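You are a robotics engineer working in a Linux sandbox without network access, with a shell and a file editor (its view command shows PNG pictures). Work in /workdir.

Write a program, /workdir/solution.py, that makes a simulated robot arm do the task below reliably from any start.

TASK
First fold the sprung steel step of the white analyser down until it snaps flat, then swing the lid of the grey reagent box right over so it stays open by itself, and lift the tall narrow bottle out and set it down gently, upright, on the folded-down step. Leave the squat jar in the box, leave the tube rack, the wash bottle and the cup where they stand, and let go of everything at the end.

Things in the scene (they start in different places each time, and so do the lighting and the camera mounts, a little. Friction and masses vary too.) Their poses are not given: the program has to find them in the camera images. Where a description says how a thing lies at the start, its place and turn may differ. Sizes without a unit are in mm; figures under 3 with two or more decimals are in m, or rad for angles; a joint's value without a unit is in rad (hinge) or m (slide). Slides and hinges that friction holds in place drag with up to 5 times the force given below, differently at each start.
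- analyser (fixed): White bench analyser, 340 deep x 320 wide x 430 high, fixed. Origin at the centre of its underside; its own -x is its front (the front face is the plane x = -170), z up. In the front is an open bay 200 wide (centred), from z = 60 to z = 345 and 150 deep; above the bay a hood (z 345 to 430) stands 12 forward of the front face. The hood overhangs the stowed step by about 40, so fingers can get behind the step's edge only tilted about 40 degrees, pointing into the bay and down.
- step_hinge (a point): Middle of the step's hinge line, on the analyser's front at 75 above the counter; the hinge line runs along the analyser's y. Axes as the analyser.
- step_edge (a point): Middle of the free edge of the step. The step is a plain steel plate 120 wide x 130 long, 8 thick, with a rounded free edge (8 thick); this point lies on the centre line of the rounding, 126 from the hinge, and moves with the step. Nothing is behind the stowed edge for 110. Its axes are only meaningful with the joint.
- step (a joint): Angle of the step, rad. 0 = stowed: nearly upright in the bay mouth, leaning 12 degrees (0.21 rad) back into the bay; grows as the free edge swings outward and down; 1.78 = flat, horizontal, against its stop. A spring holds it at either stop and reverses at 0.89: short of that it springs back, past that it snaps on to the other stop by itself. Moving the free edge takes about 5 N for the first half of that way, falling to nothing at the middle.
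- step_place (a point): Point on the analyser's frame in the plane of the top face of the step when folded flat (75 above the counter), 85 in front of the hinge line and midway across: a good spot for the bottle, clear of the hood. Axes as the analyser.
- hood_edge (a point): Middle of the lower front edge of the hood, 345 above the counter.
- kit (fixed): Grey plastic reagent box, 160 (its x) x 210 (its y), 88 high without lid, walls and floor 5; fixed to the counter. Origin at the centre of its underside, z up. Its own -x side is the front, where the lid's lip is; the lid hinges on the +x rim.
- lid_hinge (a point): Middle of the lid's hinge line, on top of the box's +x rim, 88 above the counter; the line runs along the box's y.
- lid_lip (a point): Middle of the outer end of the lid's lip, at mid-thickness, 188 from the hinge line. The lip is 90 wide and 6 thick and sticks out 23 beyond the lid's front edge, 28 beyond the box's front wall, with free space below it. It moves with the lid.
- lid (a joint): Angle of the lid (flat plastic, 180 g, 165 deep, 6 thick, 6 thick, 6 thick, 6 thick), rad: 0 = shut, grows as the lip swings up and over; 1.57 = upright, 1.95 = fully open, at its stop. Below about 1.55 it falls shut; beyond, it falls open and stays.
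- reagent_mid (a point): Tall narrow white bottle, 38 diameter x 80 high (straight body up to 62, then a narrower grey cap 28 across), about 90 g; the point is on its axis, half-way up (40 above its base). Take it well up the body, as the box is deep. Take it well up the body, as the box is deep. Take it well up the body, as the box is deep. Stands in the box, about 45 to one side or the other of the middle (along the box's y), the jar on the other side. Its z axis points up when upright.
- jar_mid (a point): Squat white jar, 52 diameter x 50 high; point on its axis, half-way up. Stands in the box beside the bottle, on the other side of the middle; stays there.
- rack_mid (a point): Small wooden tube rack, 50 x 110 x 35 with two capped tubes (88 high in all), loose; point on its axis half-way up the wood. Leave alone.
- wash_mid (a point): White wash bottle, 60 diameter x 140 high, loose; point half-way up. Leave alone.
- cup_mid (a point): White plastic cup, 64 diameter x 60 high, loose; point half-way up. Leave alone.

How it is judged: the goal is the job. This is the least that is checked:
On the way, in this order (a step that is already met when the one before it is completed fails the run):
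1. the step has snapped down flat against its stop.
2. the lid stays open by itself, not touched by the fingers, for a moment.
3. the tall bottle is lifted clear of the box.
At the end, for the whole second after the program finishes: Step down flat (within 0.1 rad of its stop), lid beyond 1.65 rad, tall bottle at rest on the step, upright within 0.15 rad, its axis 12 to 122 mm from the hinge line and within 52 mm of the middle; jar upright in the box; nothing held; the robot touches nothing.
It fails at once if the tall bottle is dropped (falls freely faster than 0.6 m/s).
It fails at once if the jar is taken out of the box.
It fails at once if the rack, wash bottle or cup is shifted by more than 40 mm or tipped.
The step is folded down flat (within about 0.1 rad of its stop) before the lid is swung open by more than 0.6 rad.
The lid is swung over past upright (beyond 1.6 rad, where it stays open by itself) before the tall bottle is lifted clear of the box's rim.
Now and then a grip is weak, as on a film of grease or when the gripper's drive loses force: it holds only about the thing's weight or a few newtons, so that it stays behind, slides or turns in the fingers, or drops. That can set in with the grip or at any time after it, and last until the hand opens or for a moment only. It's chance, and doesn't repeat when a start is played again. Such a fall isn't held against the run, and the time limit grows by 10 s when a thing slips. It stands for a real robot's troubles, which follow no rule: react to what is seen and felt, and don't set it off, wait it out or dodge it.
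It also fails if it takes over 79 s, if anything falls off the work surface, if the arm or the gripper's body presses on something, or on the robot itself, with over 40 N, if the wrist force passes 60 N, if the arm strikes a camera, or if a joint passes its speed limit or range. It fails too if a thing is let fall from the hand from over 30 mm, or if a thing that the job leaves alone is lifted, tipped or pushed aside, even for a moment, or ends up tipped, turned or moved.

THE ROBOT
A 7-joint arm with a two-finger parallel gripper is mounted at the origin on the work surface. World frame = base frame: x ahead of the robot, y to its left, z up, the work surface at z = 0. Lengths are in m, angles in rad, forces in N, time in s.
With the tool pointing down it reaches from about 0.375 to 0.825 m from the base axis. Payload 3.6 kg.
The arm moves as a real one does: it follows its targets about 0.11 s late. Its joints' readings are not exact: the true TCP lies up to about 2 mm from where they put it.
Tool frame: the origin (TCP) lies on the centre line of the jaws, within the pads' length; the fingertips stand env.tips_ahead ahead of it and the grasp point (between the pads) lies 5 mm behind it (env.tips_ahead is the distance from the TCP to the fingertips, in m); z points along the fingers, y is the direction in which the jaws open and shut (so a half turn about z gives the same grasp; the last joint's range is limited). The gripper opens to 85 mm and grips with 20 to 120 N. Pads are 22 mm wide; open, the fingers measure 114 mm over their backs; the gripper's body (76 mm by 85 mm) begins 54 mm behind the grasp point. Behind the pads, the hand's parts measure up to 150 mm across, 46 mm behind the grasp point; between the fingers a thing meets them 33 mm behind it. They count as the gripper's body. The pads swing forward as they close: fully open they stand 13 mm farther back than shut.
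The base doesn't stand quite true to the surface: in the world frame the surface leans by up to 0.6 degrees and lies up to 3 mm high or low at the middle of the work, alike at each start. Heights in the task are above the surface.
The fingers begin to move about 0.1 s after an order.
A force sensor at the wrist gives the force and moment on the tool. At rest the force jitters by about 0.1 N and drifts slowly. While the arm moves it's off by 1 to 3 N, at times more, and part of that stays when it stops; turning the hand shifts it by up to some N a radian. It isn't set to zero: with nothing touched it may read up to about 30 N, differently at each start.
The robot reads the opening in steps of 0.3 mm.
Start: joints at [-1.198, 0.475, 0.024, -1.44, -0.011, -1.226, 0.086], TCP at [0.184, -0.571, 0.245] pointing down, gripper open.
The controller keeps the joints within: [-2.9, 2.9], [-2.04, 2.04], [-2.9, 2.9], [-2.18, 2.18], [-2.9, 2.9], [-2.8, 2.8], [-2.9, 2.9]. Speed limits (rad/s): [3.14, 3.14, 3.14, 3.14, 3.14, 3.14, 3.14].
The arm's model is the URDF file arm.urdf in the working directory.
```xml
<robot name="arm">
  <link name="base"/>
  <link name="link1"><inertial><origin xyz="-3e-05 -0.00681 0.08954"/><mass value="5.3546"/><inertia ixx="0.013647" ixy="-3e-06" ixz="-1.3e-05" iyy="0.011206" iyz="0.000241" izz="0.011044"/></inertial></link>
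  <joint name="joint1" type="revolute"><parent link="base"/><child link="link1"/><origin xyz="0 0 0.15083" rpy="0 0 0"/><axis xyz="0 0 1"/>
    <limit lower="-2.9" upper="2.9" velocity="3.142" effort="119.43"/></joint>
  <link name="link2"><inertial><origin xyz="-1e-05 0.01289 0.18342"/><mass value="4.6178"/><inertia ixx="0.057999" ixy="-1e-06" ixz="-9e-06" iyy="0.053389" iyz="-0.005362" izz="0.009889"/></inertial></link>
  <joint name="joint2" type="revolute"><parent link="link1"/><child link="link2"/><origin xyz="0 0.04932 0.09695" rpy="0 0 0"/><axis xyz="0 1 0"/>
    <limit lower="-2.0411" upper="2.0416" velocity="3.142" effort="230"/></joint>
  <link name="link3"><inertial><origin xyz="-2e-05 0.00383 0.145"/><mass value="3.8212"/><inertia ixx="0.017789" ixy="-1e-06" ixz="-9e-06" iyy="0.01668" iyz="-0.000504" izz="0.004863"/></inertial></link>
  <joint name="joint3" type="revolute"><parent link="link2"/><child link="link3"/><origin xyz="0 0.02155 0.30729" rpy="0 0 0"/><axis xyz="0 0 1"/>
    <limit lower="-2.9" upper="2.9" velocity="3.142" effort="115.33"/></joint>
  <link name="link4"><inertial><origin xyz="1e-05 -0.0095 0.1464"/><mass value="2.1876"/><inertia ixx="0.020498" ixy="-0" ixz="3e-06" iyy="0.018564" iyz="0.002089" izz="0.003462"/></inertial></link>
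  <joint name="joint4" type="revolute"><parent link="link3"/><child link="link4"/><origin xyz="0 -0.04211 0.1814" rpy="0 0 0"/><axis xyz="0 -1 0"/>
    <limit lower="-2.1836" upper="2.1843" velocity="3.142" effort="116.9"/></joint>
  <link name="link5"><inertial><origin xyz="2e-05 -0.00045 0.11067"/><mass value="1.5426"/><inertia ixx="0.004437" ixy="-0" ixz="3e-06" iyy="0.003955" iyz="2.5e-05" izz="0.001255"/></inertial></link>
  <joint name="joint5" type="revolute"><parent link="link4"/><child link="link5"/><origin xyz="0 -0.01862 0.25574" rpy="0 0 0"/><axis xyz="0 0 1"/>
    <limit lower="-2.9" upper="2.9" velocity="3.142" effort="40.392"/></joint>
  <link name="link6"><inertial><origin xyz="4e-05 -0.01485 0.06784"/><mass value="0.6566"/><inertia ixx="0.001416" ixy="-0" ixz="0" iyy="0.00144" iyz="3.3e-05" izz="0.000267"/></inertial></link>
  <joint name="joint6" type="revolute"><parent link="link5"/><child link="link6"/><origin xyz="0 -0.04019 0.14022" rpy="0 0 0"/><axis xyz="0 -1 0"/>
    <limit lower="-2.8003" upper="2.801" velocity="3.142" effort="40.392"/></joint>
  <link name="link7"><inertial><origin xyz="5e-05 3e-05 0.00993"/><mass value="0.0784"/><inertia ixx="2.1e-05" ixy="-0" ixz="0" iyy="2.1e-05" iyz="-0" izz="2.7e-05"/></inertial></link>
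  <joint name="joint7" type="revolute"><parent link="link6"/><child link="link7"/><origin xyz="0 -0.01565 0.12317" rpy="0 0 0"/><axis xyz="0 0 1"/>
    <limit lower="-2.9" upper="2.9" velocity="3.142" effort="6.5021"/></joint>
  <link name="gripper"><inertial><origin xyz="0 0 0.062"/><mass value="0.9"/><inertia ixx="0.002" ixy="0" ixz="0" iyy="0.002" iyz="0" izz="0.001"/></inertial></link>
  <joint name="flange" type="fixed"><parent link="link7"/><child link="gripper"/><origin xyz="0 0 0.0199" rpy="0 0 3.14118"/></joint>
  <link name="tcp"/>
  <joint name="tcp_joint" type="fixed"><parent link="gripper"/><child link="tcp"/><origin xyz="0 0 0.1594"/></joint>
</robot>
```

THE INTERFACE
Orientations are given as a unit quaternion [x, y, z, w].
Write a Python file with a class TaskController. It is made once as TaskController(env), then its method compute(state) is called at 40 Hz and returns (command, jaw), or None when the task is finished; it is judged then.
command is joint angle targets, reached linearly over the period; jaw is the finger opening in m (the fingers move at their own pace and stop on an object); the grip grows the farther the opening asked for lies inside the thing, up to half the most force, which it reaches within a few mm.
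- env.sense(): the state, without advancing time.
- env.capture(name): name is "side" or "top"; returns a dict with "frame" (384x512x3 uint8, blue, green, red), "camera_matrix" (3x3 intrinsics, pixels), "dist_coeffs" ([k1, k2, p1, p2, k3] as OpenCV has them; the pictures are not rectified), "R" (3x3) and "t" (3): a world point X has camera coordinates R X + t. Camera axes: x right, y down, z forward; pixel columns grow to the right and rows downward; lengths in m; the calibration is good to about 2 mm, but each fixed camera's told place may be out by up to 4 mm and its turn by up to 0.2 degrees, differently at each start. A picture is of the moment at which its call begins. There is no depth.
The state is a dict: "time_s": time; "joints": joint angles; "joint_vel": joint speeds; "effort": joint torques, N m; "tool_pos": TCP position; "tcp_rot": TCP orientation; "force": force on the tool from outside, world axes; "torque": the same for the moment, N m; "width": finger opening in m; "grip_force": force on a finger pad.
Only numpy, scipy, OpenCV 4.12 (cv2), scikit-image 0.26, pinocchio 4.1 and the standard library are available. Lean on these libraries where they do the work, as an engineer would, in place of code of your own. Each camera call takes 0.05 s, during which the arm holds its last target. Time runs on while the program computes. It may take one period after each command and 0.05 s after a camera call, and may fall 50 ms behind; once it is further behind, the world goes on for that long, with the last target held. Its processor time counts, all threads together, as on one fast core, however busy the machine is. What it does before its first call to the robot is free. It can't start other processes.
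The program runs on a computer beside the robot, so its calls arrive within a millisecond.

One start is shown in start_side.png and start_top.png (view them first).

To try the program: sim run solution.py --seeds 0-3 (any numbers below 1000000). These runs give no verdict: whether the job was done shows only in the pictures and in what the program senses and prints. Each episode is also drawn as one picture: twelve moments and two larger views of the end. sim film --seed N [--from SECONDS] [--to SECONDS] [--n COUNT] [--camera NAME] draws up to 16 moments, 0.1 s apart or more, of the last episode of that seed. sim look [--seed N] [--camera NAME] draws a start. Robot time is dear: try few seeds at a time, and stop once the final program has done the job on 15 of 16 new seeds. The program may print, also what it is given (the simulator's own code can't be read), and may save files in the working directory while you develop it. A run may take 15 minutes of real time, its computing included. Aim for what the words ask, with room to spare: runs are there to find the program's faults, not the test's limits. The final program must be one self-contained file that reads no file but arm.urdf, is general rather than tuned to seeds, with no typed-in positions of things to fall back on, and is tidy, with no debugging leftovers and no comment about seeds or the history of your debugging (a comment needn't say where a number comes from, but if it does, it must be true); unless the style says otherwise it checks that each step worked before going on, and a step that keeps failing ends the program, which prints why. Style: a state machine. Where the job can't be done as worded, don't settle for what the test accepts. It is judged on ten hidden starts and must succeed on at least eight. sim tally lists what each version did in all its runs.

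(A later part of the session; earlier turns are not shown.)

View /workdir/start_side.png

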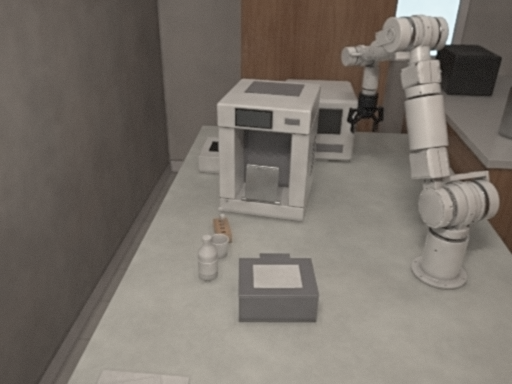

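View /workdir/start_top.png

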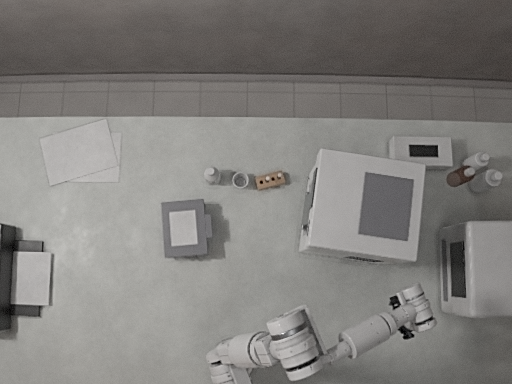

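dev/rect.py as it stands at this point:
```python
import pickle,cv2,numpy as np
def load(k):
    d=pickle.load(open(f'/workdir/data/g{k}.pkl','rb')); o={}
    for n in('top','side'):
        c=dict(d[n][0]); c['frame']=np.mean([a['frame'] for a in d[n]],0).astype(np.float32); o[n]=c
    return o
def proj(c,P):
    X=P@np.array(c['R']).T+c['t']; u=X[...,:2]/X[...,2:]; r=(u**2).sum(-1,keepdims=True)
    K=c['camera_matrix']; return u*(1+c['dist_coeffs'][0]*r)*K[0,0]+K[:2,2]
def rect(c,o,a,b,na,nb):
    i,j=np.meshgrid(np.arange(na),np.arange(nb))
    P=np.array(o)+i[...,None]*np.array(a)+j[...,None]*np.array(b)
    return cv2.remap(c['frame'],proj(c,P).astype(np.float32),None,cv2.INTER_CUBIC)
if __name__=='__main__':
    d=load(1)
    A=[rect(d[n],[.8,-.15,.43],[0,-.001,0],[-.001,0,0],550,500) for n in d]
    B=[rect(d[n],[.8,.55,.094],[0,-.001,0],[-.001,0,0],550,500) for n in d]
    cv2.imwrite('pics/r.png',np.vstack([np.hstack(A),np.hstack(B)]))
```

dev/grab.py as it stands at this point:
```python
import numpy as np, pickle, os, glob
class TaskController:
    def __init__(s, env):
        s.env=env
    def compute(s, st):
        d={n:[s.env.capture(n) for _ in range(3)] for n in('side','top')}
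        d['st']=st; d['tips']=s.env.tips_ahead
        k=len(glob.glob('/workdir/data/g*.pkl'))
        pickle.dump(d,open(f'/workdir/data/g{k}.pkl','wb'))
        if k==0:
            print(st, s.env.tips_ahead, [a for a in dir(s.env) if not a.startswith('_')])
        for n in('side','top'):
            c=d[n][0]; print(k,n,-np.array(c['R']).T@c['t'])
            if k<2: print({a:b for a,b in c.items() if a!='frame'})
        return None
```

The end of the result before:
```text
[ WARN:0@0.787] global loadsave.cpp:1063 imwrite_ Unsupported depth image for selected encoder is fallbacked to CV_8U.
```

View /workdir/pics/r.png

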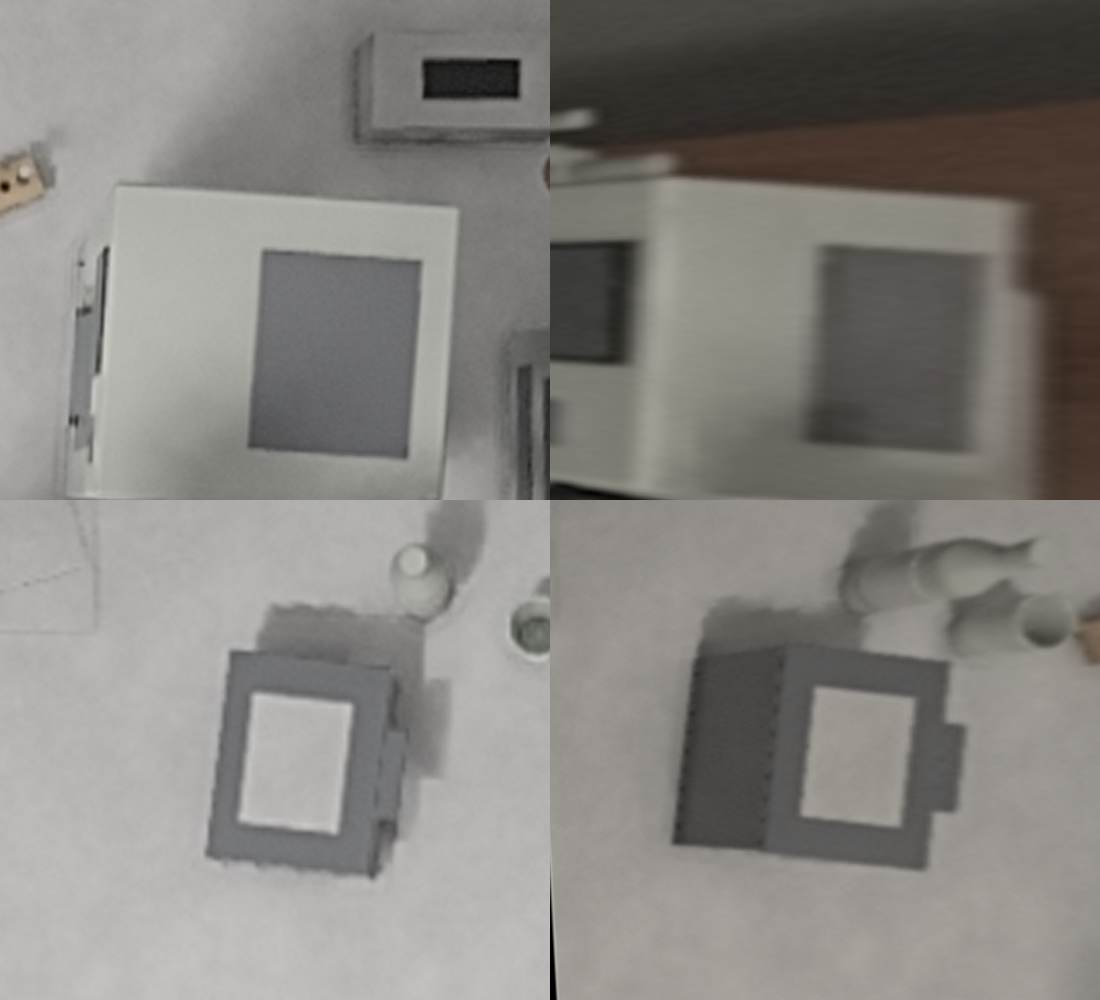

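```bash
cd /workdir; cat > dev/vis.py <<'E'
import cv2, numpy as np
from scipy.ndimage import map_coordinates
from scipy.optimize import least_squares
from scipy.spatial.transform import Rotation
EX, EY, EZ = np.eye(3)

def rot(axis, angle):
    return Rotation.from_rotvec(np.asarray(axis, float) * angle).as_matrix()

class Frame:
    """Pose of a thing that stands on the counter."""
    def __init__(self, x, y, yaw, z=0.0):
        self.p, self.yaw = np.array([x, y, z], float), yaw
        self.R = rot(EZ, yaw)
    def world(self, points):
        return np.asarray(points, float) @ self.R.T + self.p
    def local(self, points):
        return (np.asarray(points, float) - self.p) @ self.R

class View:
    def __init__(self, shots):
        shot = shots[0]
        self.K, self.dist = np.array(shot["camera_matrix"]), np.array(shot["dist_coeffs"])
        self.R, self.t = np.array(shot["R"]), np.array(shot["t"])
        self.colour = np.mean([s["frame"] for s in shots], axis=0).astype(np.float32)
        self.grey = self.colour.mean(axis=2)
        self.log = np.log(self.grey + 10)
    def project(self, points, error=np.zeros(6)):
        X = (points @ self.R.T + self.t + error[3:]) @ rot(error[:3], 1).T
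        u = X[..., :2] / X[..., 2:]
        r2 = (u * u).sum(axis=-1, keepdims=True)
        k1,k2,_,_,k3=self.dist
        return u * (1 + r2 * (k1 + r2 * (k2 + r2 * k3))) * np.diag(self.K)[:2] + self.K[:2, 2]
    def sample(self, image, pixels):
        return map_coordinates(image, [pixels[..., 1], pixels[..., 0]], order=1, mode="nearest")

def edge(a, b, bright, cams, step=0.008, trim=0.006):
    a,b=np.array(a,float)/1000,np.array(b,float)/1000
    L=np.linalg.norm(b-a); d=(b-a)/L
    s=np.linspace(trim,L-trim,max(2,int(L/step)))
    return dict(P=a+s[:,None]*d,d=d,n=np.array(bright,float),cams=cams)
def rectangle(c,u,v,hu,hv,sign,cams):
    c=np.array(c,float)
    return [edge(c+s*hu*u-hv*v,c+s*hu*u+hv*v,sign*s*u,cams) for s in(-1,1)]+[edge(c+s*hv*v-hu*u,c+s*hv*v+hu*u,sign*s*v,cams) for s in(-1,1)]
B=('top','side')
AN=rectangle((50,0,431),EX,EY,80,100,1,B)
KIT=rectangle((-2.5,0,94.5),EX,EY,50,65,-1,B)
KIT+=[edge((-85,s*105,94),(80,s*105,94),s*EY,B) for s in(-1,1)]
KIT+=[edge((-108,-45,94),(-108,45,94),-EX,('side',)),edge((80,-105,94),(80,105,94),EX,('top',))]
KIT+=[edge((-85,s*50,94),(-85,s*105,94),-EX,('side',)) for s in(-1,1)]
KIT+=[edge((-108,s*45,94),(-85,s*45,94),s*EY,('side',)) for s in(-1,1)]
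AN+=rectangle((-183,-40,388),EY,EZ,62,30,1,('side',))
AN+=[edge((-182,s*160,430),(170,s*160,430),-s*EY,('top',)) for s in(-1,1)]
AN+=[edge((s,-160,430),(s,160,430),-np.sign(s)*EX,('top',)) for s in(-182,170)]

def search(view,edges,z):
    res=.005; xs=np.arange(.15,1.0,res); ys=np.arange(-.85,.85,res)
    G=np.stack(np.broadcast_arrays(xs[None,:],ys[:,None],z),-1)
    im=cv2.GaussianBlur(view.sample(view.log,view.project(G)),(0,0),1)
    g=np.stack([cv2.Sobel(im,cv2.CV_32F,1,0),cv2.Sobel(im,cv2.CV_32F,0,1)])/8
    g/=np.linalg.norm(g,axis=0)+.03
    P=np.vstack([e['P'] for e in edges]); N=np.vstack([np.tile(e['n'],(len(e['P']),1)) for e in edges])
    h=int(np.linalg.norm(P[:,:2],axis=1).max()/res)+1
    out=[]
    for yaw in np.radians(np.arange(0,360,4)):
        R=rot(EZ,yaw); ij=np.round((P@R.T)[:,:2]/res).astype(int)+h; n=N@R.T
        sc=0
        for a in(0,1):
            k=np.zeros((2*h+1,2*h+1),np.float32); np.add.at(k,(ij[:,1],ij[:,0]),n[:,a])
            sc=sc+cv2.filter2D(g[a],-1,k,borderType=cv2.BORDER_CONSTANT)
        j,i=np.unravel_index(sc.argmax(),sc.shape); out.append((sc[j,i]/len(P),xs[i],ys[j],yaw))
    return sorted(out,reverse=True)

def measure(view,err,fr,e,reach):
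    P=fr.world(e['P']); u=view.project(P,err)
    t=view.project(P+.001*fr.R@e['d'],err)-u; n=t[:,::-1]*[1,-1]; n/=np.linalg.norm(n,axis=1,keepdims=True)
    n*=np.sign(((view.project(P+.001*fr.R@e['n'],err)-u)*n).sum(1))[:,None]
    s=np.arange(-reach,reach+.01,.25)
    f=lambda o:view.sample(view.grey,u[:,None]+(s+o)[None,:,None]*n[:,None])
    g=f(.75)-f(-.75); k=g.argmax(1); pk=g.max(1)
    w=np.clip(g-.6*pk[:,None],0,None)*(np.abs(s[None]-s[k][:,None])<1.6)
    off=(w*s).sum(1)/(w.sum(1)+1e-9)
    ok=(pk>5)&(k>0)&(k<len(s)-1)
    return e['P'][ok],(u+off[:,None]*n)[ok],n[ok]
SIG=np.array([.0015]*3+[.0025]*3)
def fit(views,models,poses,reaches=(7,4,2.5)):
    x=np.r_[np.ravel(poses),np.zeros(12)]; m=len(models)
    errs=lambda x:{c:x[3*m+6*i:3*m+6*i+6]*SIG for i,c in enumerate(B)}
    for reach in reaches:
        obs=[];per=[]
        for i,E in enumerate(models):
            for c in B:
                M=[(j,measure(views[c],errs(x)[c],Frame(*x[3*i:3*i+3]),e,reach)) for j,e in enumerate(E) if c in e['cams']]
                obs.append((i,c,*[np.vstack(a) for a in zip(*[b for _,b in M])]))
                per+=[(i,c,j,*b) for j,b in M]
        def r1(x,i,c,P,U,N): return ((views[c].project(Frame(*x[3*i:3*i+3]).world(P),errs(x)[c])-U)*N).sum(1)
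        f=lambda x:np.concatenate([r1(x,*o) for o in obs]+[x[3*m:]*.7])
        x=least_squares(f,x,loss='soft_l1',f_scale=.7,x_scale=np.r_[[.003,.003,.02]*m,np.ones(12)],max_nfev=15).x
    return x,errs(x),{(i,c,j):r1(x,i,c,P,U,N) for i,c,j,P,U,N in per}
if __name__=='__main__':
    import pickle,time
    from rect import rect
    out={};fr=[];T={}
    for k in range(16):
        d=pickle.load(open(f'/workdir/data/g{k}.pkl','rb')); V={c:View(d[c]) for c in B}
        t=time.process_time()
        a=search(V['top'],[e for e in AN if 'top' in e['cams']],.43); b=search(V['top'],KIT,.094)
        t1=time.process_time()
        x,er,r=fit(V,[AN,KIT],[a[0][1:],b[0][1:]])
        alt=lambda a:next(v[0] for v in a if abs((v[3]-a[0][3]+np.pi)%(2*np.pi)-np.pi)>.5)
        print(k,np.round([a[0][0],alt(a),b[0][0],alt(b)],2),np.round(x[:6]*[1,1,57.3,1,1,57.3],3),np.round(x[6:],1),round(t1-t,2),round(time.process_time()-t1,2))
        out[k]=x[:6]
        for q,v in r.items(): T.setdefault(q,[]).append(np.median(v) if len(v)>2 else np.nan)
        F=Frame(*x[:3]); Y,Z=np.meshgrid(np.arange(-200,200)/1e3,np.arange(460,-20,-1)/1e3)
        fr.append(V['side'].sample(V['side'].grey,V['side'].project(F.world(np.stack([0*Y-.182,Y,Z],-1)),er['side'])))
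    for q,v in T.items(): print(q,np.round([np.nanmedian(v),np.nanstd(v),np.isnan(v).sum()],2))
    pickle.dump(out,open('/workdir/data/poses.pkl','wb'))
    cv2.imwrite('/workdir/pics/r.png',cv2.resize(np.mean(fr,0)*1.4,None,fx=2,fy=2).clip(0,255).astype(np.uint8))
E
cd dev; OMP_NUM_THREADS=1 python3 vis.py
```

View /workdir/pics/r.png

```text
0 [0.7  0.46 0.49 0.45] [  0.524  -0.446 244.628   0.588   0.273  92.542] [ 0.7 -3.1  1.7  0.2 -0.5  5.8 -3.9 -0.3  0.1  0.7 -1.5 -0.9] 8.97 0.41
1 [0.48 0.29 0.55 0.46] [ 4.50000e-01 -4.48000e-01  2.66075e+02  5.40000e-01  2.47000e-01
  8.32770e+01] [-0.6 -4.   0.6 -0.1  0.9  9.2 -3.1 -1.2  0.  -0.6 -2.8 -0.3] 9.28 0.37
2 [0.63 0.39 0.53 0.51] [  0.485  -0.479 246.274   0.587   0.274  72.897] [-0.3 -1.8  0.6  0.1 -0.4  4.5 -2.2 -0.4  1.   0.6 -0.6 -0.5] 7.39 0.19
3 [0.68 0.44 0.4  0.38] [ 4.88000e-01 -4.63000e-01  2.57725e+02  4.69000e-01  2.28000e-01
  3.45332e+02] [ 0.1  1.4  0.7  0.6 -0.4  8.1  0.1 -0.2 -0.2  0.5 -0.7 -2.4] 8.55 0.2
4 [0.62 0.43 0.64 0.62] [ 5.5900e-01 -4.6200e-01  2.4634e+02  5.4800e-01  1.9500e-01  7.6534e+01] [ 0.1 -5.2  2.8  0.5 -0.2  7.8 -2.6 -0.7  0.2  0.3 -0.3 -0.9] 9.71 0.44
5 [0.69 0.44 0.5  0.47] [ 5.12000e-01 -4.80000e-01  2.50842e+02  4.77000e-01  1.94000e-01
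  7.28210e+01] [-0.4 -1.4  1.4 -0.  -0.   6.8 -3.8 -0.9  0.2  0.1 -2.2 -0.5] 9.73 0.39
6 [0.51 0.38 0.65 0.54] [  0.482  -0.434 253.11    0.571   0.255  80.819] [ 0.3 -0.8  0.4  0.5  0.1  1.9 -1.5 -0.7  0.9  0.  -1.4 -2.1] 9.8 0.46
7 [0.64 0.46 0.6  0.45] [ 4.6600e-01 -4.1500e-01  2.4926e+02  5.3400e-01  2.3200e-01  9.5339e+01] [-0.1 -1.7  0.2  0.3 -0.1  7.4 -1.8 -0.   0.8  0.3 -0.8 -1. ] 10.06 0.35
8 [0.58 0.37 0.65 0.56] [ 4.79000e-01 -4.29000e-01  2.62412e+02  5.42000e-01  1.75000e-01
  8.23640e+01] [ 0.4 -2.6  1.6  0.3  0.   5.8 -0.3 -0.6 -0.2  0.1 -0.4 -0.7] 9.32 0.44
9 [0.68 0.49 0.47 0.47] [ 5.14000e-01 -4.33000e-01  2.62424e+02  5.91000e-01  2.30000e-01
  2.78711e+02] [ 0.2 -1.9  4.3  0.2 -0.   4.9 -4.2 -0.4 -0.9  0.2 -0.2 -0.4] 9.3 0.37
10 [0.73 0.49 0.41 0.39] [ 5.33000e-01 -5.08000e-01  2.47633e+02  5.01000e-01  1.70000e-01
  9.58730e+01] [-0.2 -2.   0.6 -0.1  0.   7.5 -3.9 -0.5  0.2  0.1 -1.3 -0.4] 9.44 0.44
11 [0.63 0.38 0.7  0.59] [  0.483  -0.52  244.908   0.54    0.258  75.165] [-1.1 -3.9  0.7  0.5  0.6  5.1 -2.1 -2.7  0.5 -0.4 -0.6 -1.2] 9.8 0.55
12 [0.69 0.44 0.39 0.38] [ 4.23000e-01 -3.72000e-01  2.48366e+02  5.00000e-01  1.83000e-01
  3.43624e+02] [-1.2  7.6  0.4  0.9  1.  12.4  1.2 -0.6 -1.7 -0.8 -0.5 -3.4] 9.24 0.49
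13 [0.67 0.44 0.45 0.45] [  0.571  -0.427 250.434   0.499   0.28   71.703] [ 0.2 -3.7  1.4  0.1 -1.2  6.  -2.4  0.   0.1  2.3 -2.5 -0.9] 9.3 0.4
14 [0.69 0.52 0.5  0.49] [  0.51   -0.452 264.084   0.575   0.292  92.079] [-0.6 -4.  -0.   0.1  0.5  7.9 -2.4 -0.2  0.3 -0.3 -1.6 -0.5] 9.64 0.42
15 [0.67 0.44 0.58 0.5 ] [ 5.02000e-01 -5.00000e-01  2.45267e+02  5.04000e-01  1.91000e-01
  8.14740e+01] [-0.3 -4.3 -0.1  0.4 -0.2  8.  -2.7  0.2  1.8  0.4 -0.8 -1.1] 9.44 0.43
(0, 'top', 0) [0.27 0.23 0.  ]
(0, 'top', 1) [-1.06  0.29  0.  ]
(0, 'top', 2) [-0.1   0.41  0.  ]
(0, 'top', 3) [-0.67  0.27  0.  ]
(0, 'top', 8) [-0.38  0.44  0.  ]
(0, 'top', 9) [-0.47  0.2   0.  ]
(0, 'top', 10) [0.17 0.18 0.  ]
(0, 'top', 11) [-0.36  0.2   0.  ]
(0, 'side', 0) [-0.46  0.11  0.  ]
(0, 'side', 1) [0.   0.06 0.  ]
(0, 'side', 2) [-0.18  0.1   0.  ]
(0, 'side', 3) [-0.28  0.12  0.  ]
(0, 'side', 4) [nan nan 16.]
(0, 'side', 5) [nan nan 16.]
(0, 'side', 6) [-0.79  0.34  0.  ]
(0, 'side', 7) [-1.59  0.19  2.  ]
(1, 'top', 0) [-0.16  0.27  2.  ]
(1, 'top', 1) [0.35 0.59 0.  ]
(1, 'top', 2) [0.2  0.39 0.  ]
(1, 'top', 3) [0.25 0.52 0.  ]
(1, 'top', 4) [-0.68  0.43  0.  ]
(1, 'top', 5) [-0.42  0.7   0.  ]
(1, 'top', 7) [0.24 0.61 0.  ]
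(1, 'side', 0) [0.2  0.38 1.  ]
(1, 'side', 1) [0.09 0.11 0.  ]
(1, 'side', 2) [0.21 0.15 1.  ]
(1, 'side', 3) [0.03 0.14 0.  ]
(1, 'side', 4) [-0.19  0.33  1.  ]
(1, 'side', 5) [-0.32  0.33  2.  ]
(1, 'side', 6) [0.01 0.07 3.  ]
(1, 'side', 8) [-0.02  0.44  2.  ]
(1, 'side', 9) [0.02 0.14 3.  ]
(1, 'side', 10) [nan nan 16.]
(1, 'side', 11) [nan nan 16.]
/workdir/dev/vis.py:116: RuntimeWarning: All-NaN slice encountered
  for q,v in T.items(): print(q,np.round([np.nanmedian(v),np.nanstd(v),np.isnan(v).sum()],2))
numpy/lib/_nanfunctions_impl.py:2015: RuntimeWarning: Degrees of freedom <= 0 for slice.
  var = nanvar(a, axis=axis, dtype=dtype, out=out, ddof=ddof,
```

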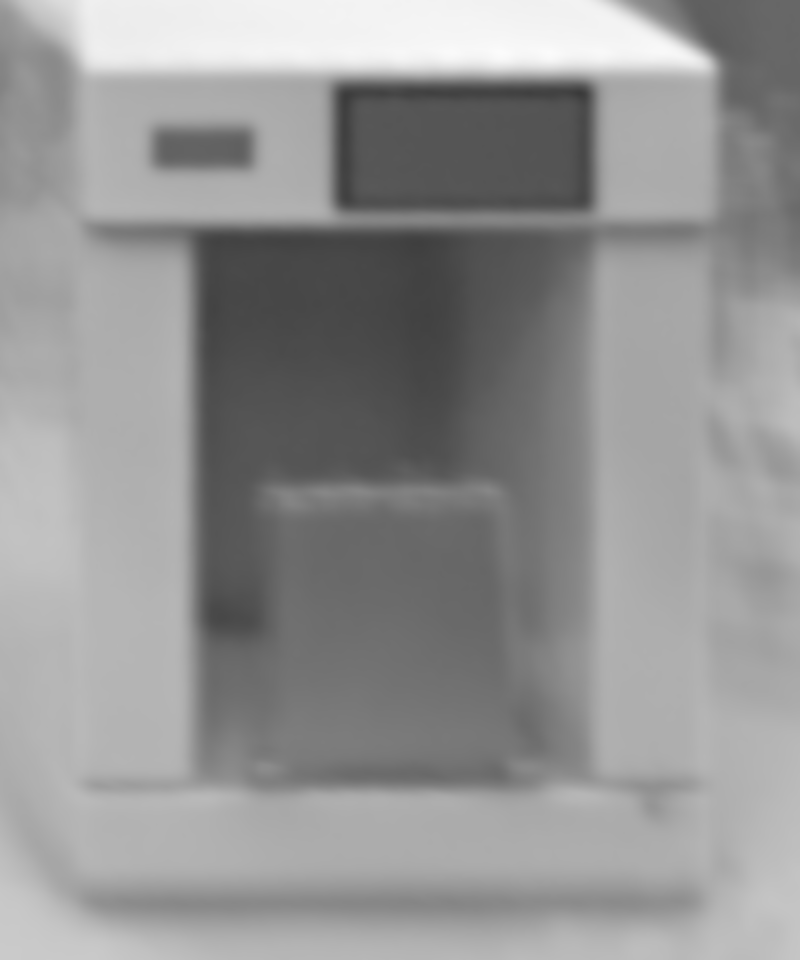

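```bash
cd /workdir/dev; python3 - <<'E'
s=open('vis.py').read()
a=s.index("AN+=rectangle((-183"); b=s.index("def measure")
s=s[:a]+'''AN+=rectangle((-183,32,387),EY,EZ,65,32,1,('side',))
AN+=rectangle((-183,-98,387),EY,EZ,25,10,1,('side',))
AN+=[edge((-170,s*100,200),(-170,s*100,320),s*EY,('side',)) for s in(-1,1)]

def search(view,edges,z):
    res=.005; xs=np.arange(.1,1.05,res); ys=np.arange(-.9,.9,res)
    G=np.stack(np.broadcast_arrays(xs[None,:],ys[:,None],z),-1)
    im=cv2.GaussianBlur(view.sample(view.log,view.project(G)),(0,0),1)
    g=np.stack([cv2.Sobel(im,cv2.CV_32F,1,0),cv2.Sobel(im,cv2.CV_32F,0,1)])/8
    g/=np.linalg.norm(g,axis=0)+.03
    c=np.vstack([e['P'] for e in edges]).mean(0); h=28
    out=[]
    for yaw in np.radians(np.arange(0,180,5)):
        R=rot(EZ,yaw); sides=[]
        for e in edges:
            n=(R@e['n']).astype(np.float32); gn=n[0]*g[0]+n[1]*g[1]
            ij=np.round(((e['P'][::2]-c)@R.T)[:,:2]/res).astype(int)+h
            sides.append(sum(gn[j:j+len(ys)-2*h,i:i+len(xs)-2*h] for i,j in ij)/len(ij))
        sc=np.minimum.reduce(sides)+sum(sides)/4
        j,i=np.unravel_index(sc.argmax(),sc.shape); out.append((sc[j,i]/2,xs[i+h],ys[j+h],yaw))
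    out.sort(reverse=True)
    s,x,y,yaw=out[0]
    alt=max([o[0] for o in out if np.hypot(o[1]-x,o[2]-y)>.04]+[0])
    return s,alt,[np.r_[np.array([x,y])-(rot(EZ,a)@c)[:2],a] for a in(yaw,yaw+np.pi)]
def support(views,E,p):
    return np.mean([len(measure(views[c],np.zeros(6),Frame(*p),e,3)[0])/len(e['P']) for e in E[4:] for c in e['cams']])

'''+s[b:]
s=s.replace("[e for e in AN if 'top' in e['cams']]","AN[:4]").replace("search(V['top'],KIT,","search(V['top'],KIT[:4],")
s=s.replace("x,er,r=fit(V,[AN,KIT],[a[0][1:],b[0][1:]])","sa=[support(V,AN,p) for p in a[2]];sb=[support(V,KIT,p) for p in b[2]]\n        x,er,r=fit(V,[AN,KIT],[a[2][np.argmax(sa)],b[2][np.argmax(sb)]],(5,3,2))")
s=s.replace("np.round([a[0][0],alt(a),b[0][0],alt(b)],2)","np.round([*a[:2],*b[:2],*sa,*sb],2)")
s=s.replace("    out={};fr","    np.set_printoptions(suppress=True,linewidth=250)\n    out={};fr")
s=s.replace("KIT+=[edge((-108,s*45,94),(-85,s*45,94),s*EY,('side',)) for s in(-1,1)]\n","")
open('vis.py','w').write(s)
E
OMP_NUM_THREADS=1 python3 vis.py; cd ..; python3 - <<'E'
import pickle,cv2,numpy as np
d=pickle.load(open(f'data/g1.pkl','rb'))
f=lambda n:np.mean([c['frame'] for c in d[n]],0).astype(np.uint8)
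a=cv2.resize(f('side')[0:300,330:512],None,fx=4,fy=4,interpolation=cv2.INTER_CUBIC)
b=cv2.resize(np.rot90(f('top')[264:384,170:470]),None,fx=4,fy=4,interpolation=cv2.INTER_CUBIC)
cv2.imwrite('pics/z.png',np.hstack([a,b]))
E
```

View /workdir/pics/z.png

```text
0 [0.81 0.45 0.81 0.35 0.24 0.98 0.79 0.36] [  0.523  -0.438 244.579   0.588   0.277  92.47 ] [ 1.  -0.4  0.1 -0.5 -0.7 -1.  -2.8  0.2  0.2  0.6 -1.3  0. ] 0.3 0.41
1 [0.8  0.5  0.81 0.39 0.37 0.95 0.75 0.34] [  0.451  -0.437 266.303   0.54    0.252  83.326] [-0.4 -0.3  0.1 -1.   0.3 -0.5 -2.4 -1.2  0.9 -0.3 -3.5  0.3] 0.28 0.4
2 [0.84 0.56 0.78 0.38 0.08 1.   0.88 0.64] [  0.483  -0.473 246.347   0.584   0.277  73.028] [ 0.7  0.2  0.3 -0.  -0.5 -1.4 -1.3 -0.8  2.4  0.3 -0.7 -0.3] 0.28 0.4
3 [0.79 0.44 0.8  0.39 0.22 0.44 0.87 0.53] [  0.487  -0.461 257.589   0.453   0.252  76.122] [ 0.6  1.3  0.2  0.3 -0.3 -0.1 -0.3 -0.6  2.1  0.3 -2.  -1.3] 0.33 0.43
4 [0.82 0.51 0.83 0.26 0.29 1.   0.91 0.61] [  0.558  -0.451 246.233   0.547   0.201  76.516] [ 0.8 -1.7  1.2 -0.4 -0.3 -0.3 -1.6 -1.   0.4  0.3 -0.8  0.1] 0.29 0.37
5 [0.83 0.42 0.81 0.42 0.22 1.   0.95 0.53] [  0.51   -0.474 250.743   0.475   0.196  72.877] [ 0.5  0.2  0.7 -0.2 -0.2  0.1 -2.5 -1.5  0.9  0.2 -1.7 -0.3] 0.29 0.36
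6 [0.73 0.4  0.78 0.24 0.25 1.   0.98 0.54] [  0.485  -0.431 252.982   0.571   0.258  80.981] [ 0.3  0.8 -0.1  0.3 -0.4 -1.1 -0.6 -0.3  4.2  0.2 -1.3 -1.1] 0.25 0.19
7 [0.84 0.47 0.83 0.53 0.12 1.   0.96 0.53] [  0.464  -0.407 249.48    0.531   0.235  95.372] [ 1.1  0.4  0.6  0.3 -0.4 -0.5 -1.2 -1.6  2.6  0.3 -1.2 -1.3] 0.19 0.27
8 [0.73 0.42 0.78 0.32 0.23 0.35 0.85 0.54] [  0.479  -0.42  262.561   0.542   0.179  82.279] [ 0.8  0.   0.6 -0.  -0.4 -1.2  0.2 -0.8  0.4  0.2 -1.2 -0.4] 0.27 0.37
9 [0.75 0.4  0.8  0.32 0.25 0.95 0.89 0.58] [  0.51   -0.428 262.376   0.587   0.238  98.139] [ 1.3  0.1  2.  -0.5 -0.4 -0.4 -3.8 -1.8 -0.   0.3 -0.7  0.2] 0.28 0.39
10 [0.8  0.53 0.77 0.29 0.1  0.48 0.88 0.44] [  0.532  -0.499 247.842   0.501   0.173  95.845] [ 0.2  0.   0.2 -0.1 -0.2 -0.4 -3.  -0.4  0.5  0.2 -1.3 -0.3] 0.28 0.36
11 [0.8  0.47 0.84 0.25 0.36 0.99 0.79 0.35] [  0.484  -0.51  245.116   0.54    0.264  75.262] [-0.7 -0.4 -0.1 -0.3  0.6 -0.5 -1.7 -1.6  1.8 -0.7 -1.8 -0.1] 0.3 0.45
12 [0.8  0.53 0.84 0.3  0.27 0.32 0.57 0.4 ] [  0.419  -0.392 248.399   0.477   0.174  74.579] [ 0.7 -1.7  1.6 -0.5 -0.  -0.8  0.2 -1.7 -0.1 -0.1 -0.5  0.2] 0.27 0.37
13 [0.81 0.42 0.7  0.31 0.2  0.84 0.59 0.41] [  0.566  -0.419 250.396   0.495   0.284  71.759] [ 2.4 -0.6  0.7 -0.6 -1.  -1.2 -1.9 -0.2  0.2  0.9 -3.2  0. ] 0.27 0.4
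14 [0.82 0.46 0.8  0.33 0.32 0.85 0.73 0.41] [  0.507  -0.441 264.123   0.572   0.296  92.186] [-0.  -0.4  0.2 -0.6  0.1 -0.6 -1.3 -1.7  2.1 -0.1 -1.9  0.1] 0.27 0.36
15 [0.78 0.5  0.8  0.37 0.26 1.   0.94 0.54] [  0.5    -0.485 245.403   0.502   0.198  81.619] [ 0.5 -0.4  0.1 -0.3 -0.5 -1.7 -1.4 -0.4  3.   0.3 -1.3 -0.1] 0.3 0.36
(0, 'top', 0) [-0.04  0.07  0.  ]
(0, 'top', 1) [-0.03  0.06  0.  ]
(0, 'top', 2) [-0.01  0.06  0.  ]
(0, 'top', 3) [0.01 0.07 0.  ]
(0, 'side', 0) [-0.47  0.06  0.  ]
(0, 'side', 1) [0.1  0.11 0.  ]
(0, 'side', 2) [-0.02  0.07  0.  ]
(0, 'side', 3) [-0.22  0.11  0.  ]
(0, 'side', 4) [-0.15  0.17  0.  ]
(0, 'side', 5) [0.04 0.22 0.  ]
(0, 'side', 6) [0.1  0.12 0.  ]
(0, 'side', 7) [-0.49  0.45  2.  ]
(0, 'side', 8) [nan nan 16.]
(0, 'side', 9) [nan nan 16.]
(0, 'side', 10) [-0.05  0.1   0.  ]
(0, 'side', 11) [-0.01  0.16  0.  ]
(0, 'side', 12) [0.05 0.11 0.  ]
(0, 'side', 13) [0.02 0.37 1.  ]
(1, 'top', 0) [-0.29  0.15  0.  ]
(1, 'top', 1) [0.42 0.17 0.  ]
(1, 'top', 2) [0.08 0.14 0.  ]
(1, 'top', 3) [0.08 0.16 0.  ]
(1, 'top', 4) [-0.3   0.21  0.  ]
(1, 'top', 5) [-0.31  0.43  0.  ]
(1, 'top', 7) [0.52 0.21 0.  ]
(1, 'side', 0) [0.16 0.08 0.  ]
(1, 'side', 1) [0.08 0.1  0.  ]
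(1, 'side', 2) [0.19 0.15 0.  ]
(1, 'side', 3) [-0.02  0.15  0.  ]
(1, 'side', 4) [-0.11  0.19  1.  ]
(1, 'side', 5) [-0.3   0.35  0.  ]
(1, 'side', 6) [0.04 0.09 0.  ]
(1, 'side', 8) [0.05 0.08 1.  ]
(1, 'side', 9) [0.04 0.15 0.  ]
/workdir/dev/vis.py:122: RuntimeWarning: All-NaN slice encountered
  for q,v in T.items(): print(q,np.round([np.nanmedian(v),np.nanstd(v),np.isnan(v).sum()],2))
numpy/lib/_nanfunctions_impl.py:2015: RuntimeWarning: Degrees of freedom <= 0 for slice.
  var = nanvar(a, axis=axis, dtype=dtype, out=out, ddof=ddof,
```

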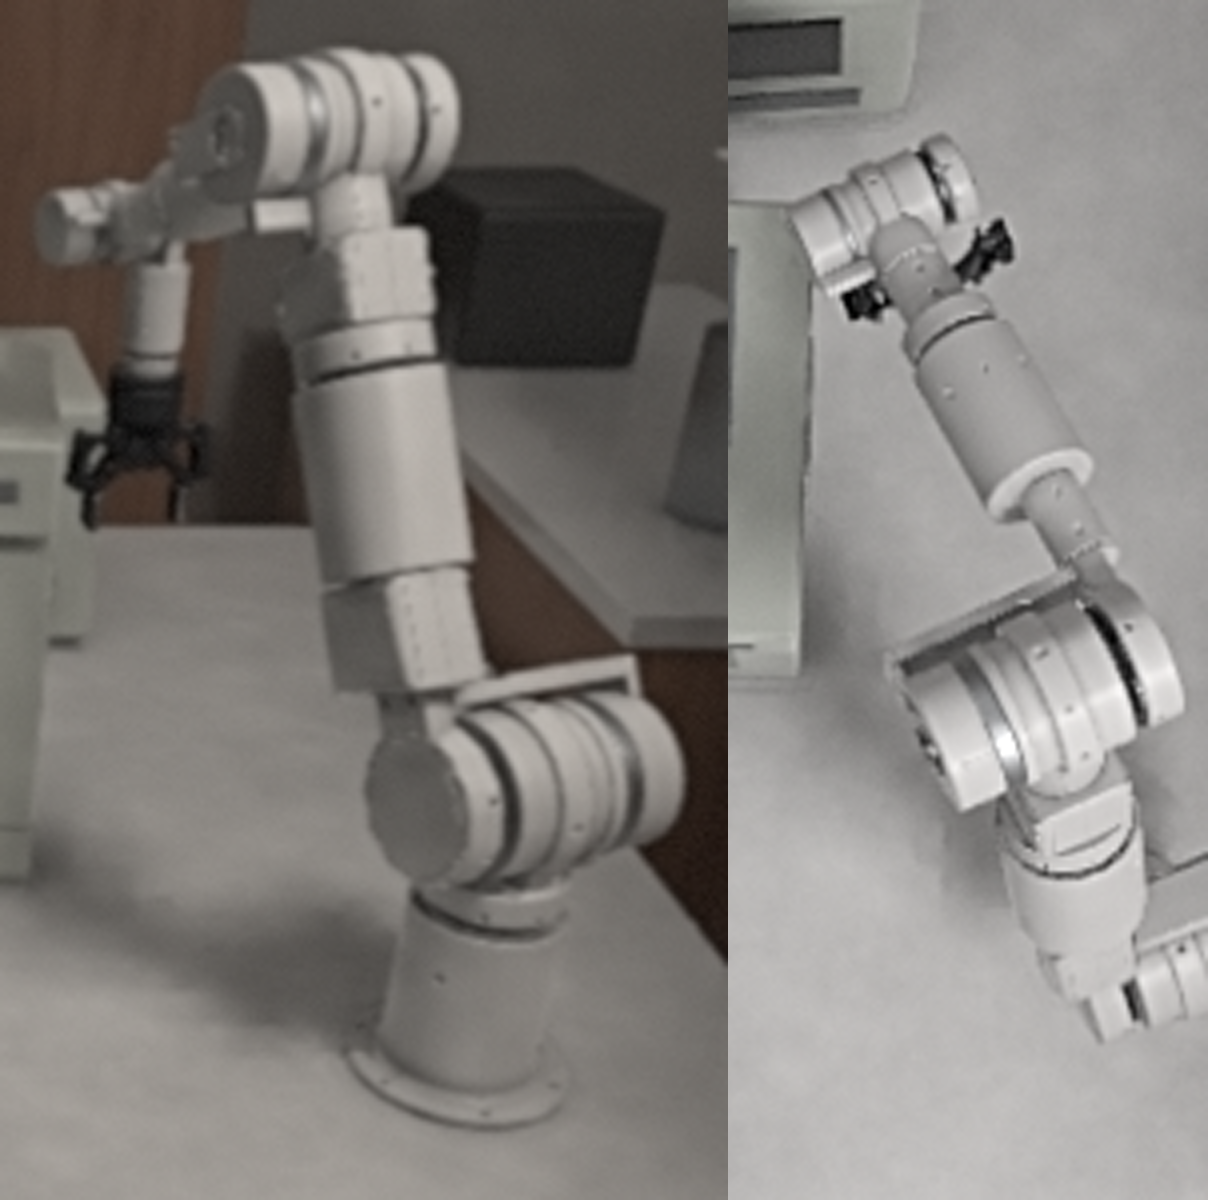

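```bash
cd /workdir/dev; python3 - <<'E'
s=open('vis.py').read()
s=s.replace('''def __init__(self, x, y, yaw, z=0.0):
        self.p, self.yaw = np.array([x, y, z], float), yaw
        self.R = rot(EZ, yaw)''','''def __init__(self, x, y, yaw, lean=(0,0,0)):
        self.p, self.yaw = np.array([x, y, lean[2]+lean[0]*y-lean[1]*(x-.5)], float), yaw
        self.R = rot([lean[0],lean[1],0],1)@rot(EZ, yaw)''')
s=s.replace("np.zeros(12)]; m","np.zeros(15)]; m").replace("Frame(*x[3*i:3*i+3])","Frame(*x[3*i:3*i+3],x[-3:]*[.006,.006,.002])").replace("np.ones(12)","np.ones(15)").replace("Frame(*x[:3])","Frame(*x[:3],x[-3:]*[.006,.006,.002])")
s=s.replace("def support(views,E,p):\n    return np.mean([len(measure(views[c],np.zeros(6),Frame(*p),e,3)[0])/len(e['P']) for e in E[4:] for c in e['cams']])",
"def support(views,E,p):\n    x,er,r=fit(views,[E[:4]],[p],(5,))\n    return np.mean([len(measure(views[c],er[c],Frame(*x[:3],x[-3:]*[.006,.006,.002]),e,2)[0])/len(e['P']) for e in E[4:] for c in e['cams']])")
s=s.replace("out[k]=x[:6]","out[k]=x")
s=s.replace("    for q,v in T","    X=np.array(list(out.values()));print(X[:,6:].mean(0).round(2),X[:,6:].std(0).round(2))\n    for q,v in T")
open('vis.py','w').write(s)
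E
OMP_NUM_THREADS=1 python3 vis.py 2>/dev/null
cat > caps.py <<'E'
import pinocchio as pin,numpy as np,pickle,cv2
from vis import View
m=pin.buildModelFromUrdf('/workdir/arm.urdf');D=m.createData()
C=[(2,(0,-.12,0),(0,.02,0),.062),(2,(0,.02,.08),(0,.02,.3),.065),(3,(0,0,0),(0,0,.15),.05),(4,(0,-.02,0),(0,.1,0),.055),(4,(0,-.018,.05),(0,-.018,.25),.048),(5,(0,0,0),(0,0,.12),.035),
(6,(0,-.02,0),(0,.08,0),.042),(6,(0,-.016,0),(0,-.016,.14),.035),(7,(0,0,.02),(0,0,.1),.043)]
d=pickle.load(open('/workdir/data/g1.pkl','rb'));pin.forwardKinematics(m,D,d['st']['joints'])
o=[]
for n in('side','top'):
    v=View(d[n]);im=cv2.resize(v.colour,None,fx=4,fy=4,interpolation=cv2.INTER_CUBIC).clip(0,255).astype(np.uint8)
    for j,a,b,r in C:
        for s in np.linspace(0,1,4):
            p=D.oMi[j].act(np.array(a)*(1-s)+s*np.array(b));u=(v.project(p)+.5)*4;z=(v.R@p+v.t)[2]
            cv2.circle(im,tuple(int(x) for x in u),int(r/z*v.K[0,0]*4),(0,0,255) if j%2 else (0,255,0),1)
    o.append(im[:1200,1320:] if n=='side' else np.rot90(im[1056:,680:1880]))
cv2.imwrite('/workdir/pics/z.png',np.hstack(o))
E
python3 caps.py
```

View /workdir/pics/z.png

```text
0 [0.81 0.45 0.81 0.35 0.08 0.99 0.89 0.46] [  0.523  -0.433 244.617   0.588   0.281  92.46 ] [ 0.8  0.5 -0.  -0.  -0.7 -0.7 -0.9  0.4 -0.   0.5  0.  -0.   0.9 -0.1  0.6] 0.28 0.81
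1 [0.8  0.5  0.81 0.39 0.25 0.95 0.96 0.54] [  0.453  -0.434 266.382   0.541   0.255  83.412] [-0.7  0.2 -0.  -0.6  0.4 -0.1 -0.3 -0.6  0.2 -0.4 -1.5  0.2  0.8 -0.6  0.7] 0.27 0.91
2 [0.84 0.56 0.78 0.38 0.08 1.   0.92 0.55] [  0.487  -0.469 246.513   0.587   0.28   73.09 ] [ 0.2  0.9 -0.2  0.3 -0.3 -0.8 -0.7  0.1  0.4  0.2  0.  -0.3  0.5 -1.1  0.8] 0.27 0.83
3 [0.79 0.44 0.8  0.39 0.11 1.   0.83 0.47] [  0.491  -0.459 257.795   0.455   0.253  76.214] [ 0.1  1.5 -0.2  0.3 -0.2  0.2  0.   0.2  0.3  0.2 -1.2 -1.   0.2 -1.4  0.9] 0.27 0.87
4 [0.82 0.51 0.83 0.26 0.04 0.9  0.91 0.62] [  0.561  -0.444 246.339   0.549   0.207  76.531] [ 0.4 -0.2  0.7 -0.  -0.2 -0.1  0.2 -0.3 -0.3  0.2 -0.1 -0.   1.1 -0.7  0.3] 0.26 0.66
5 [0.83 0.42 0.81 0.42 0.12 1.   0.96 0.57] [  0.514  -0.47  250.932   0.477   0.2    72.948] [ 0.2  0.9  0.6  0.1 -0.   0.1 -0.5 -0.6 -0.2  0.  -0.3 -0.3  0.8 -0.9  0.2] 0.25 0.74
6 [0.73 0.4  0.78 0.24 0.15 0.9  0.98 0.54] [  0.488  -0.428 253.093   0.573   0.26   80.953] [-0.3  1.5 -1.1  0.4 -0.2 -0.3 -0.3  0.4  1.7  0.1 -0.4 -0.7  0.3 -1.1  1.2] 0.32 0.74
7 [0.84 0.47 0.83 0.53 0.06 1.   0.92 0.46] [  0.47   -0.403 249.746   0.535   0.239  95.42 ] [ 0.2  1.4  0.1  0.6 -0.2 -0.1 -0.1 -0.1  0.1  0.1 -0.3 -1.1  0.7 -1.7  0.7] 0.28 0.67
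8 [0.73 0.42 0.78 0.32 0.18 0.9  0.82 0.51] [  0.483  -0.419 262.723   0.543   0.18   82.38 ] [ 0.4  0.3  0.6  0.1 -0.2 -0.5  0.2 -0.3 -0.3  0.2 -0.5 -0.3  0.2 -1.1  1.3] 0.31 0.86
9 [0.75 0.4  0.8  0.32 0.19 1.   0.82 0.41] [  0.514  -0.424 262.523   0.589   0.242  98.202] [ 0.9  1.   2.  -0.1 -0.3 -0.3 -2.4 -0.9 -0.8  0.2  0.1  0.2  0.7 -0.8  0.1] 0.32 1.0
10 [0.8  0.53 0.77 0.29 0.08 0.92 0.87 0.41] [  0.534  -0.493 248.011   0.502   0.178  95.886] [ 0.1  1.3  0.1  0.4 -0.2 -0.4 -0.7 -0.1  0.2  0.1  0.  -0.4  1.1 -0.6  0.5] 0.35 0.82
11 [0.8  0.47 0.84 0.25 0.13 0.87 1.   0.57] [  0.488  -0.505 245.23    0.543   0.268  75.301] [-1.4  0.4 -0.3  0.1  0.8 -0.2 -0.  -0.5  0.4 -0.8 -0.5 -0.3  0.8 -0.8  0.6] 0.26 0.84
12 [0.8  0.53 0.84 0.3  0.14 0.93 0.49 0.25] [  0.423  -0.388 248.541   0.479   0.177  74.535] [ 0.3 -0.8  1.2 -0.3  0.2 -0.7  0.6 -0.9 -1.  -0.3 -0.3  0.2  0.5 -0.8  0.7] 0.25 0.81
13 [0.81 0.42 0.7  0.31 0.1  1.   0.96 0.52] [  0.568  -0.414 250.479   0.496   0.287  71.807] [ 1.9  0.1  0.4 -0.3 -1.  -0.4  0.   0.2 -0.3  0.9 -0.8 -0.1  0.9 -0.4  1.8] 0.27 0.81
14 [0.82 0.46 0.8  0.33 0.27 0.9  0.8  0.42] [  0.513  -0.438 264.321   0.575   0.3    92.306] [-0.6  0.2 -0.1 -0.3  0.3 -0.  -0.1 -0.5  0.4 -0.3 -0.9  0.   0.6 -1.4  0.5] 0.27 0.83
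15 [0.78 0.5  0.8  0.37 0.09 0.9  0.9  0.49] [  0.504  -0.481 245.557   0.504   0.201  81.694] [-0.   0.3 -0.6  0.1 -0.3 -0.8 -0.3  0.4  1.1  0.2 -0.1 -0.2  0.8 -1.1  1. ] 0.27 0.69
[ 0.15  0.59  0.19  0.04 -0.13 -0.33 -0.34 -0.21  0.12  0.07 -0.42 -0.27  0.68 -0.93  0.75] [0.72 0.63 0.7  0.31 0.41 0.3  0.65 0.43 0.62 0.38 0.45 0.39 0.26 0.41 0.41]
(0, 'top', 0) [-0.09  0.07  0.  ]
(0, 'top', 1) [-0.07  0.07  0.  ]
(0, 'top', 2) [-0.01  0.06  0.  ]
(0, 'top', 3) [-0.02  0.08  0.  ]
(0, 'side', 0) [-0.46  0.06  0.  ]
(0, 'side', 1) [-0.01  0.11  0.  ]
(0, 'side', 2) [0.03 0.06 0.  ]
(0, 'side', 3) [-0.16  0.13  0.  ]
(0, 'side', 4) [-0.08  0.14  0.  ]
(0, 'side', 5) [0.06 0.18 0.  ]
(0, 'side', 6) [0.06 0.14 0.  ]
(0, 'side', 7) [-0.43  0.46  2.  ]
(0, 'side', 8) [nan nan 16.]
(0, 'side', 9) [nan nan 16.]
(0, 'side', 10) [-0.05  0.09  0.  ]
(0, 'side', 11) [0.02 0.18 0.  ]
(0, 'side', 12) [0.03 0.11 0.  ]
(0, 'side', 13) [0.19 0.35 1.  ]
(1, 'top', 0) [-0.3   0.15  0.  ]
(1, 'top', 1) [0.4  0.16 0.  ]
(1, 'top', 2) [0.04 0.15 0.  ]
(1, 'top', 3) [0.06 0.16 0.  ]
(1, 'top', 4) [-0.26  0.21  0.  ]
(1, 'top', 5) [-0.29  0.43  0.  ]
(1, 'top', 7) [0.54 0.22 0.  ]
(1, 'side', 0) [0.14 0.08 0.  ]
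(1, 'side', 1) [0.07 0.1  0.  ]
(1, 'side', 2) [0.09 0.16 0.  ]
(1, 'side', 3) [-0.1   0.17  0.  ]
(1, 'side', 4) [0.01 0.17 1.  ]
(1, 'side', 5) [-0.19  0.33  0.  ]
(1, 'side', 6) [0.05 0.08 0.  ]
(1, 'side', 8) [0.11 0.1  1.  ]
(1, 'side', 9) [0.01 0.13 0.  ]
```

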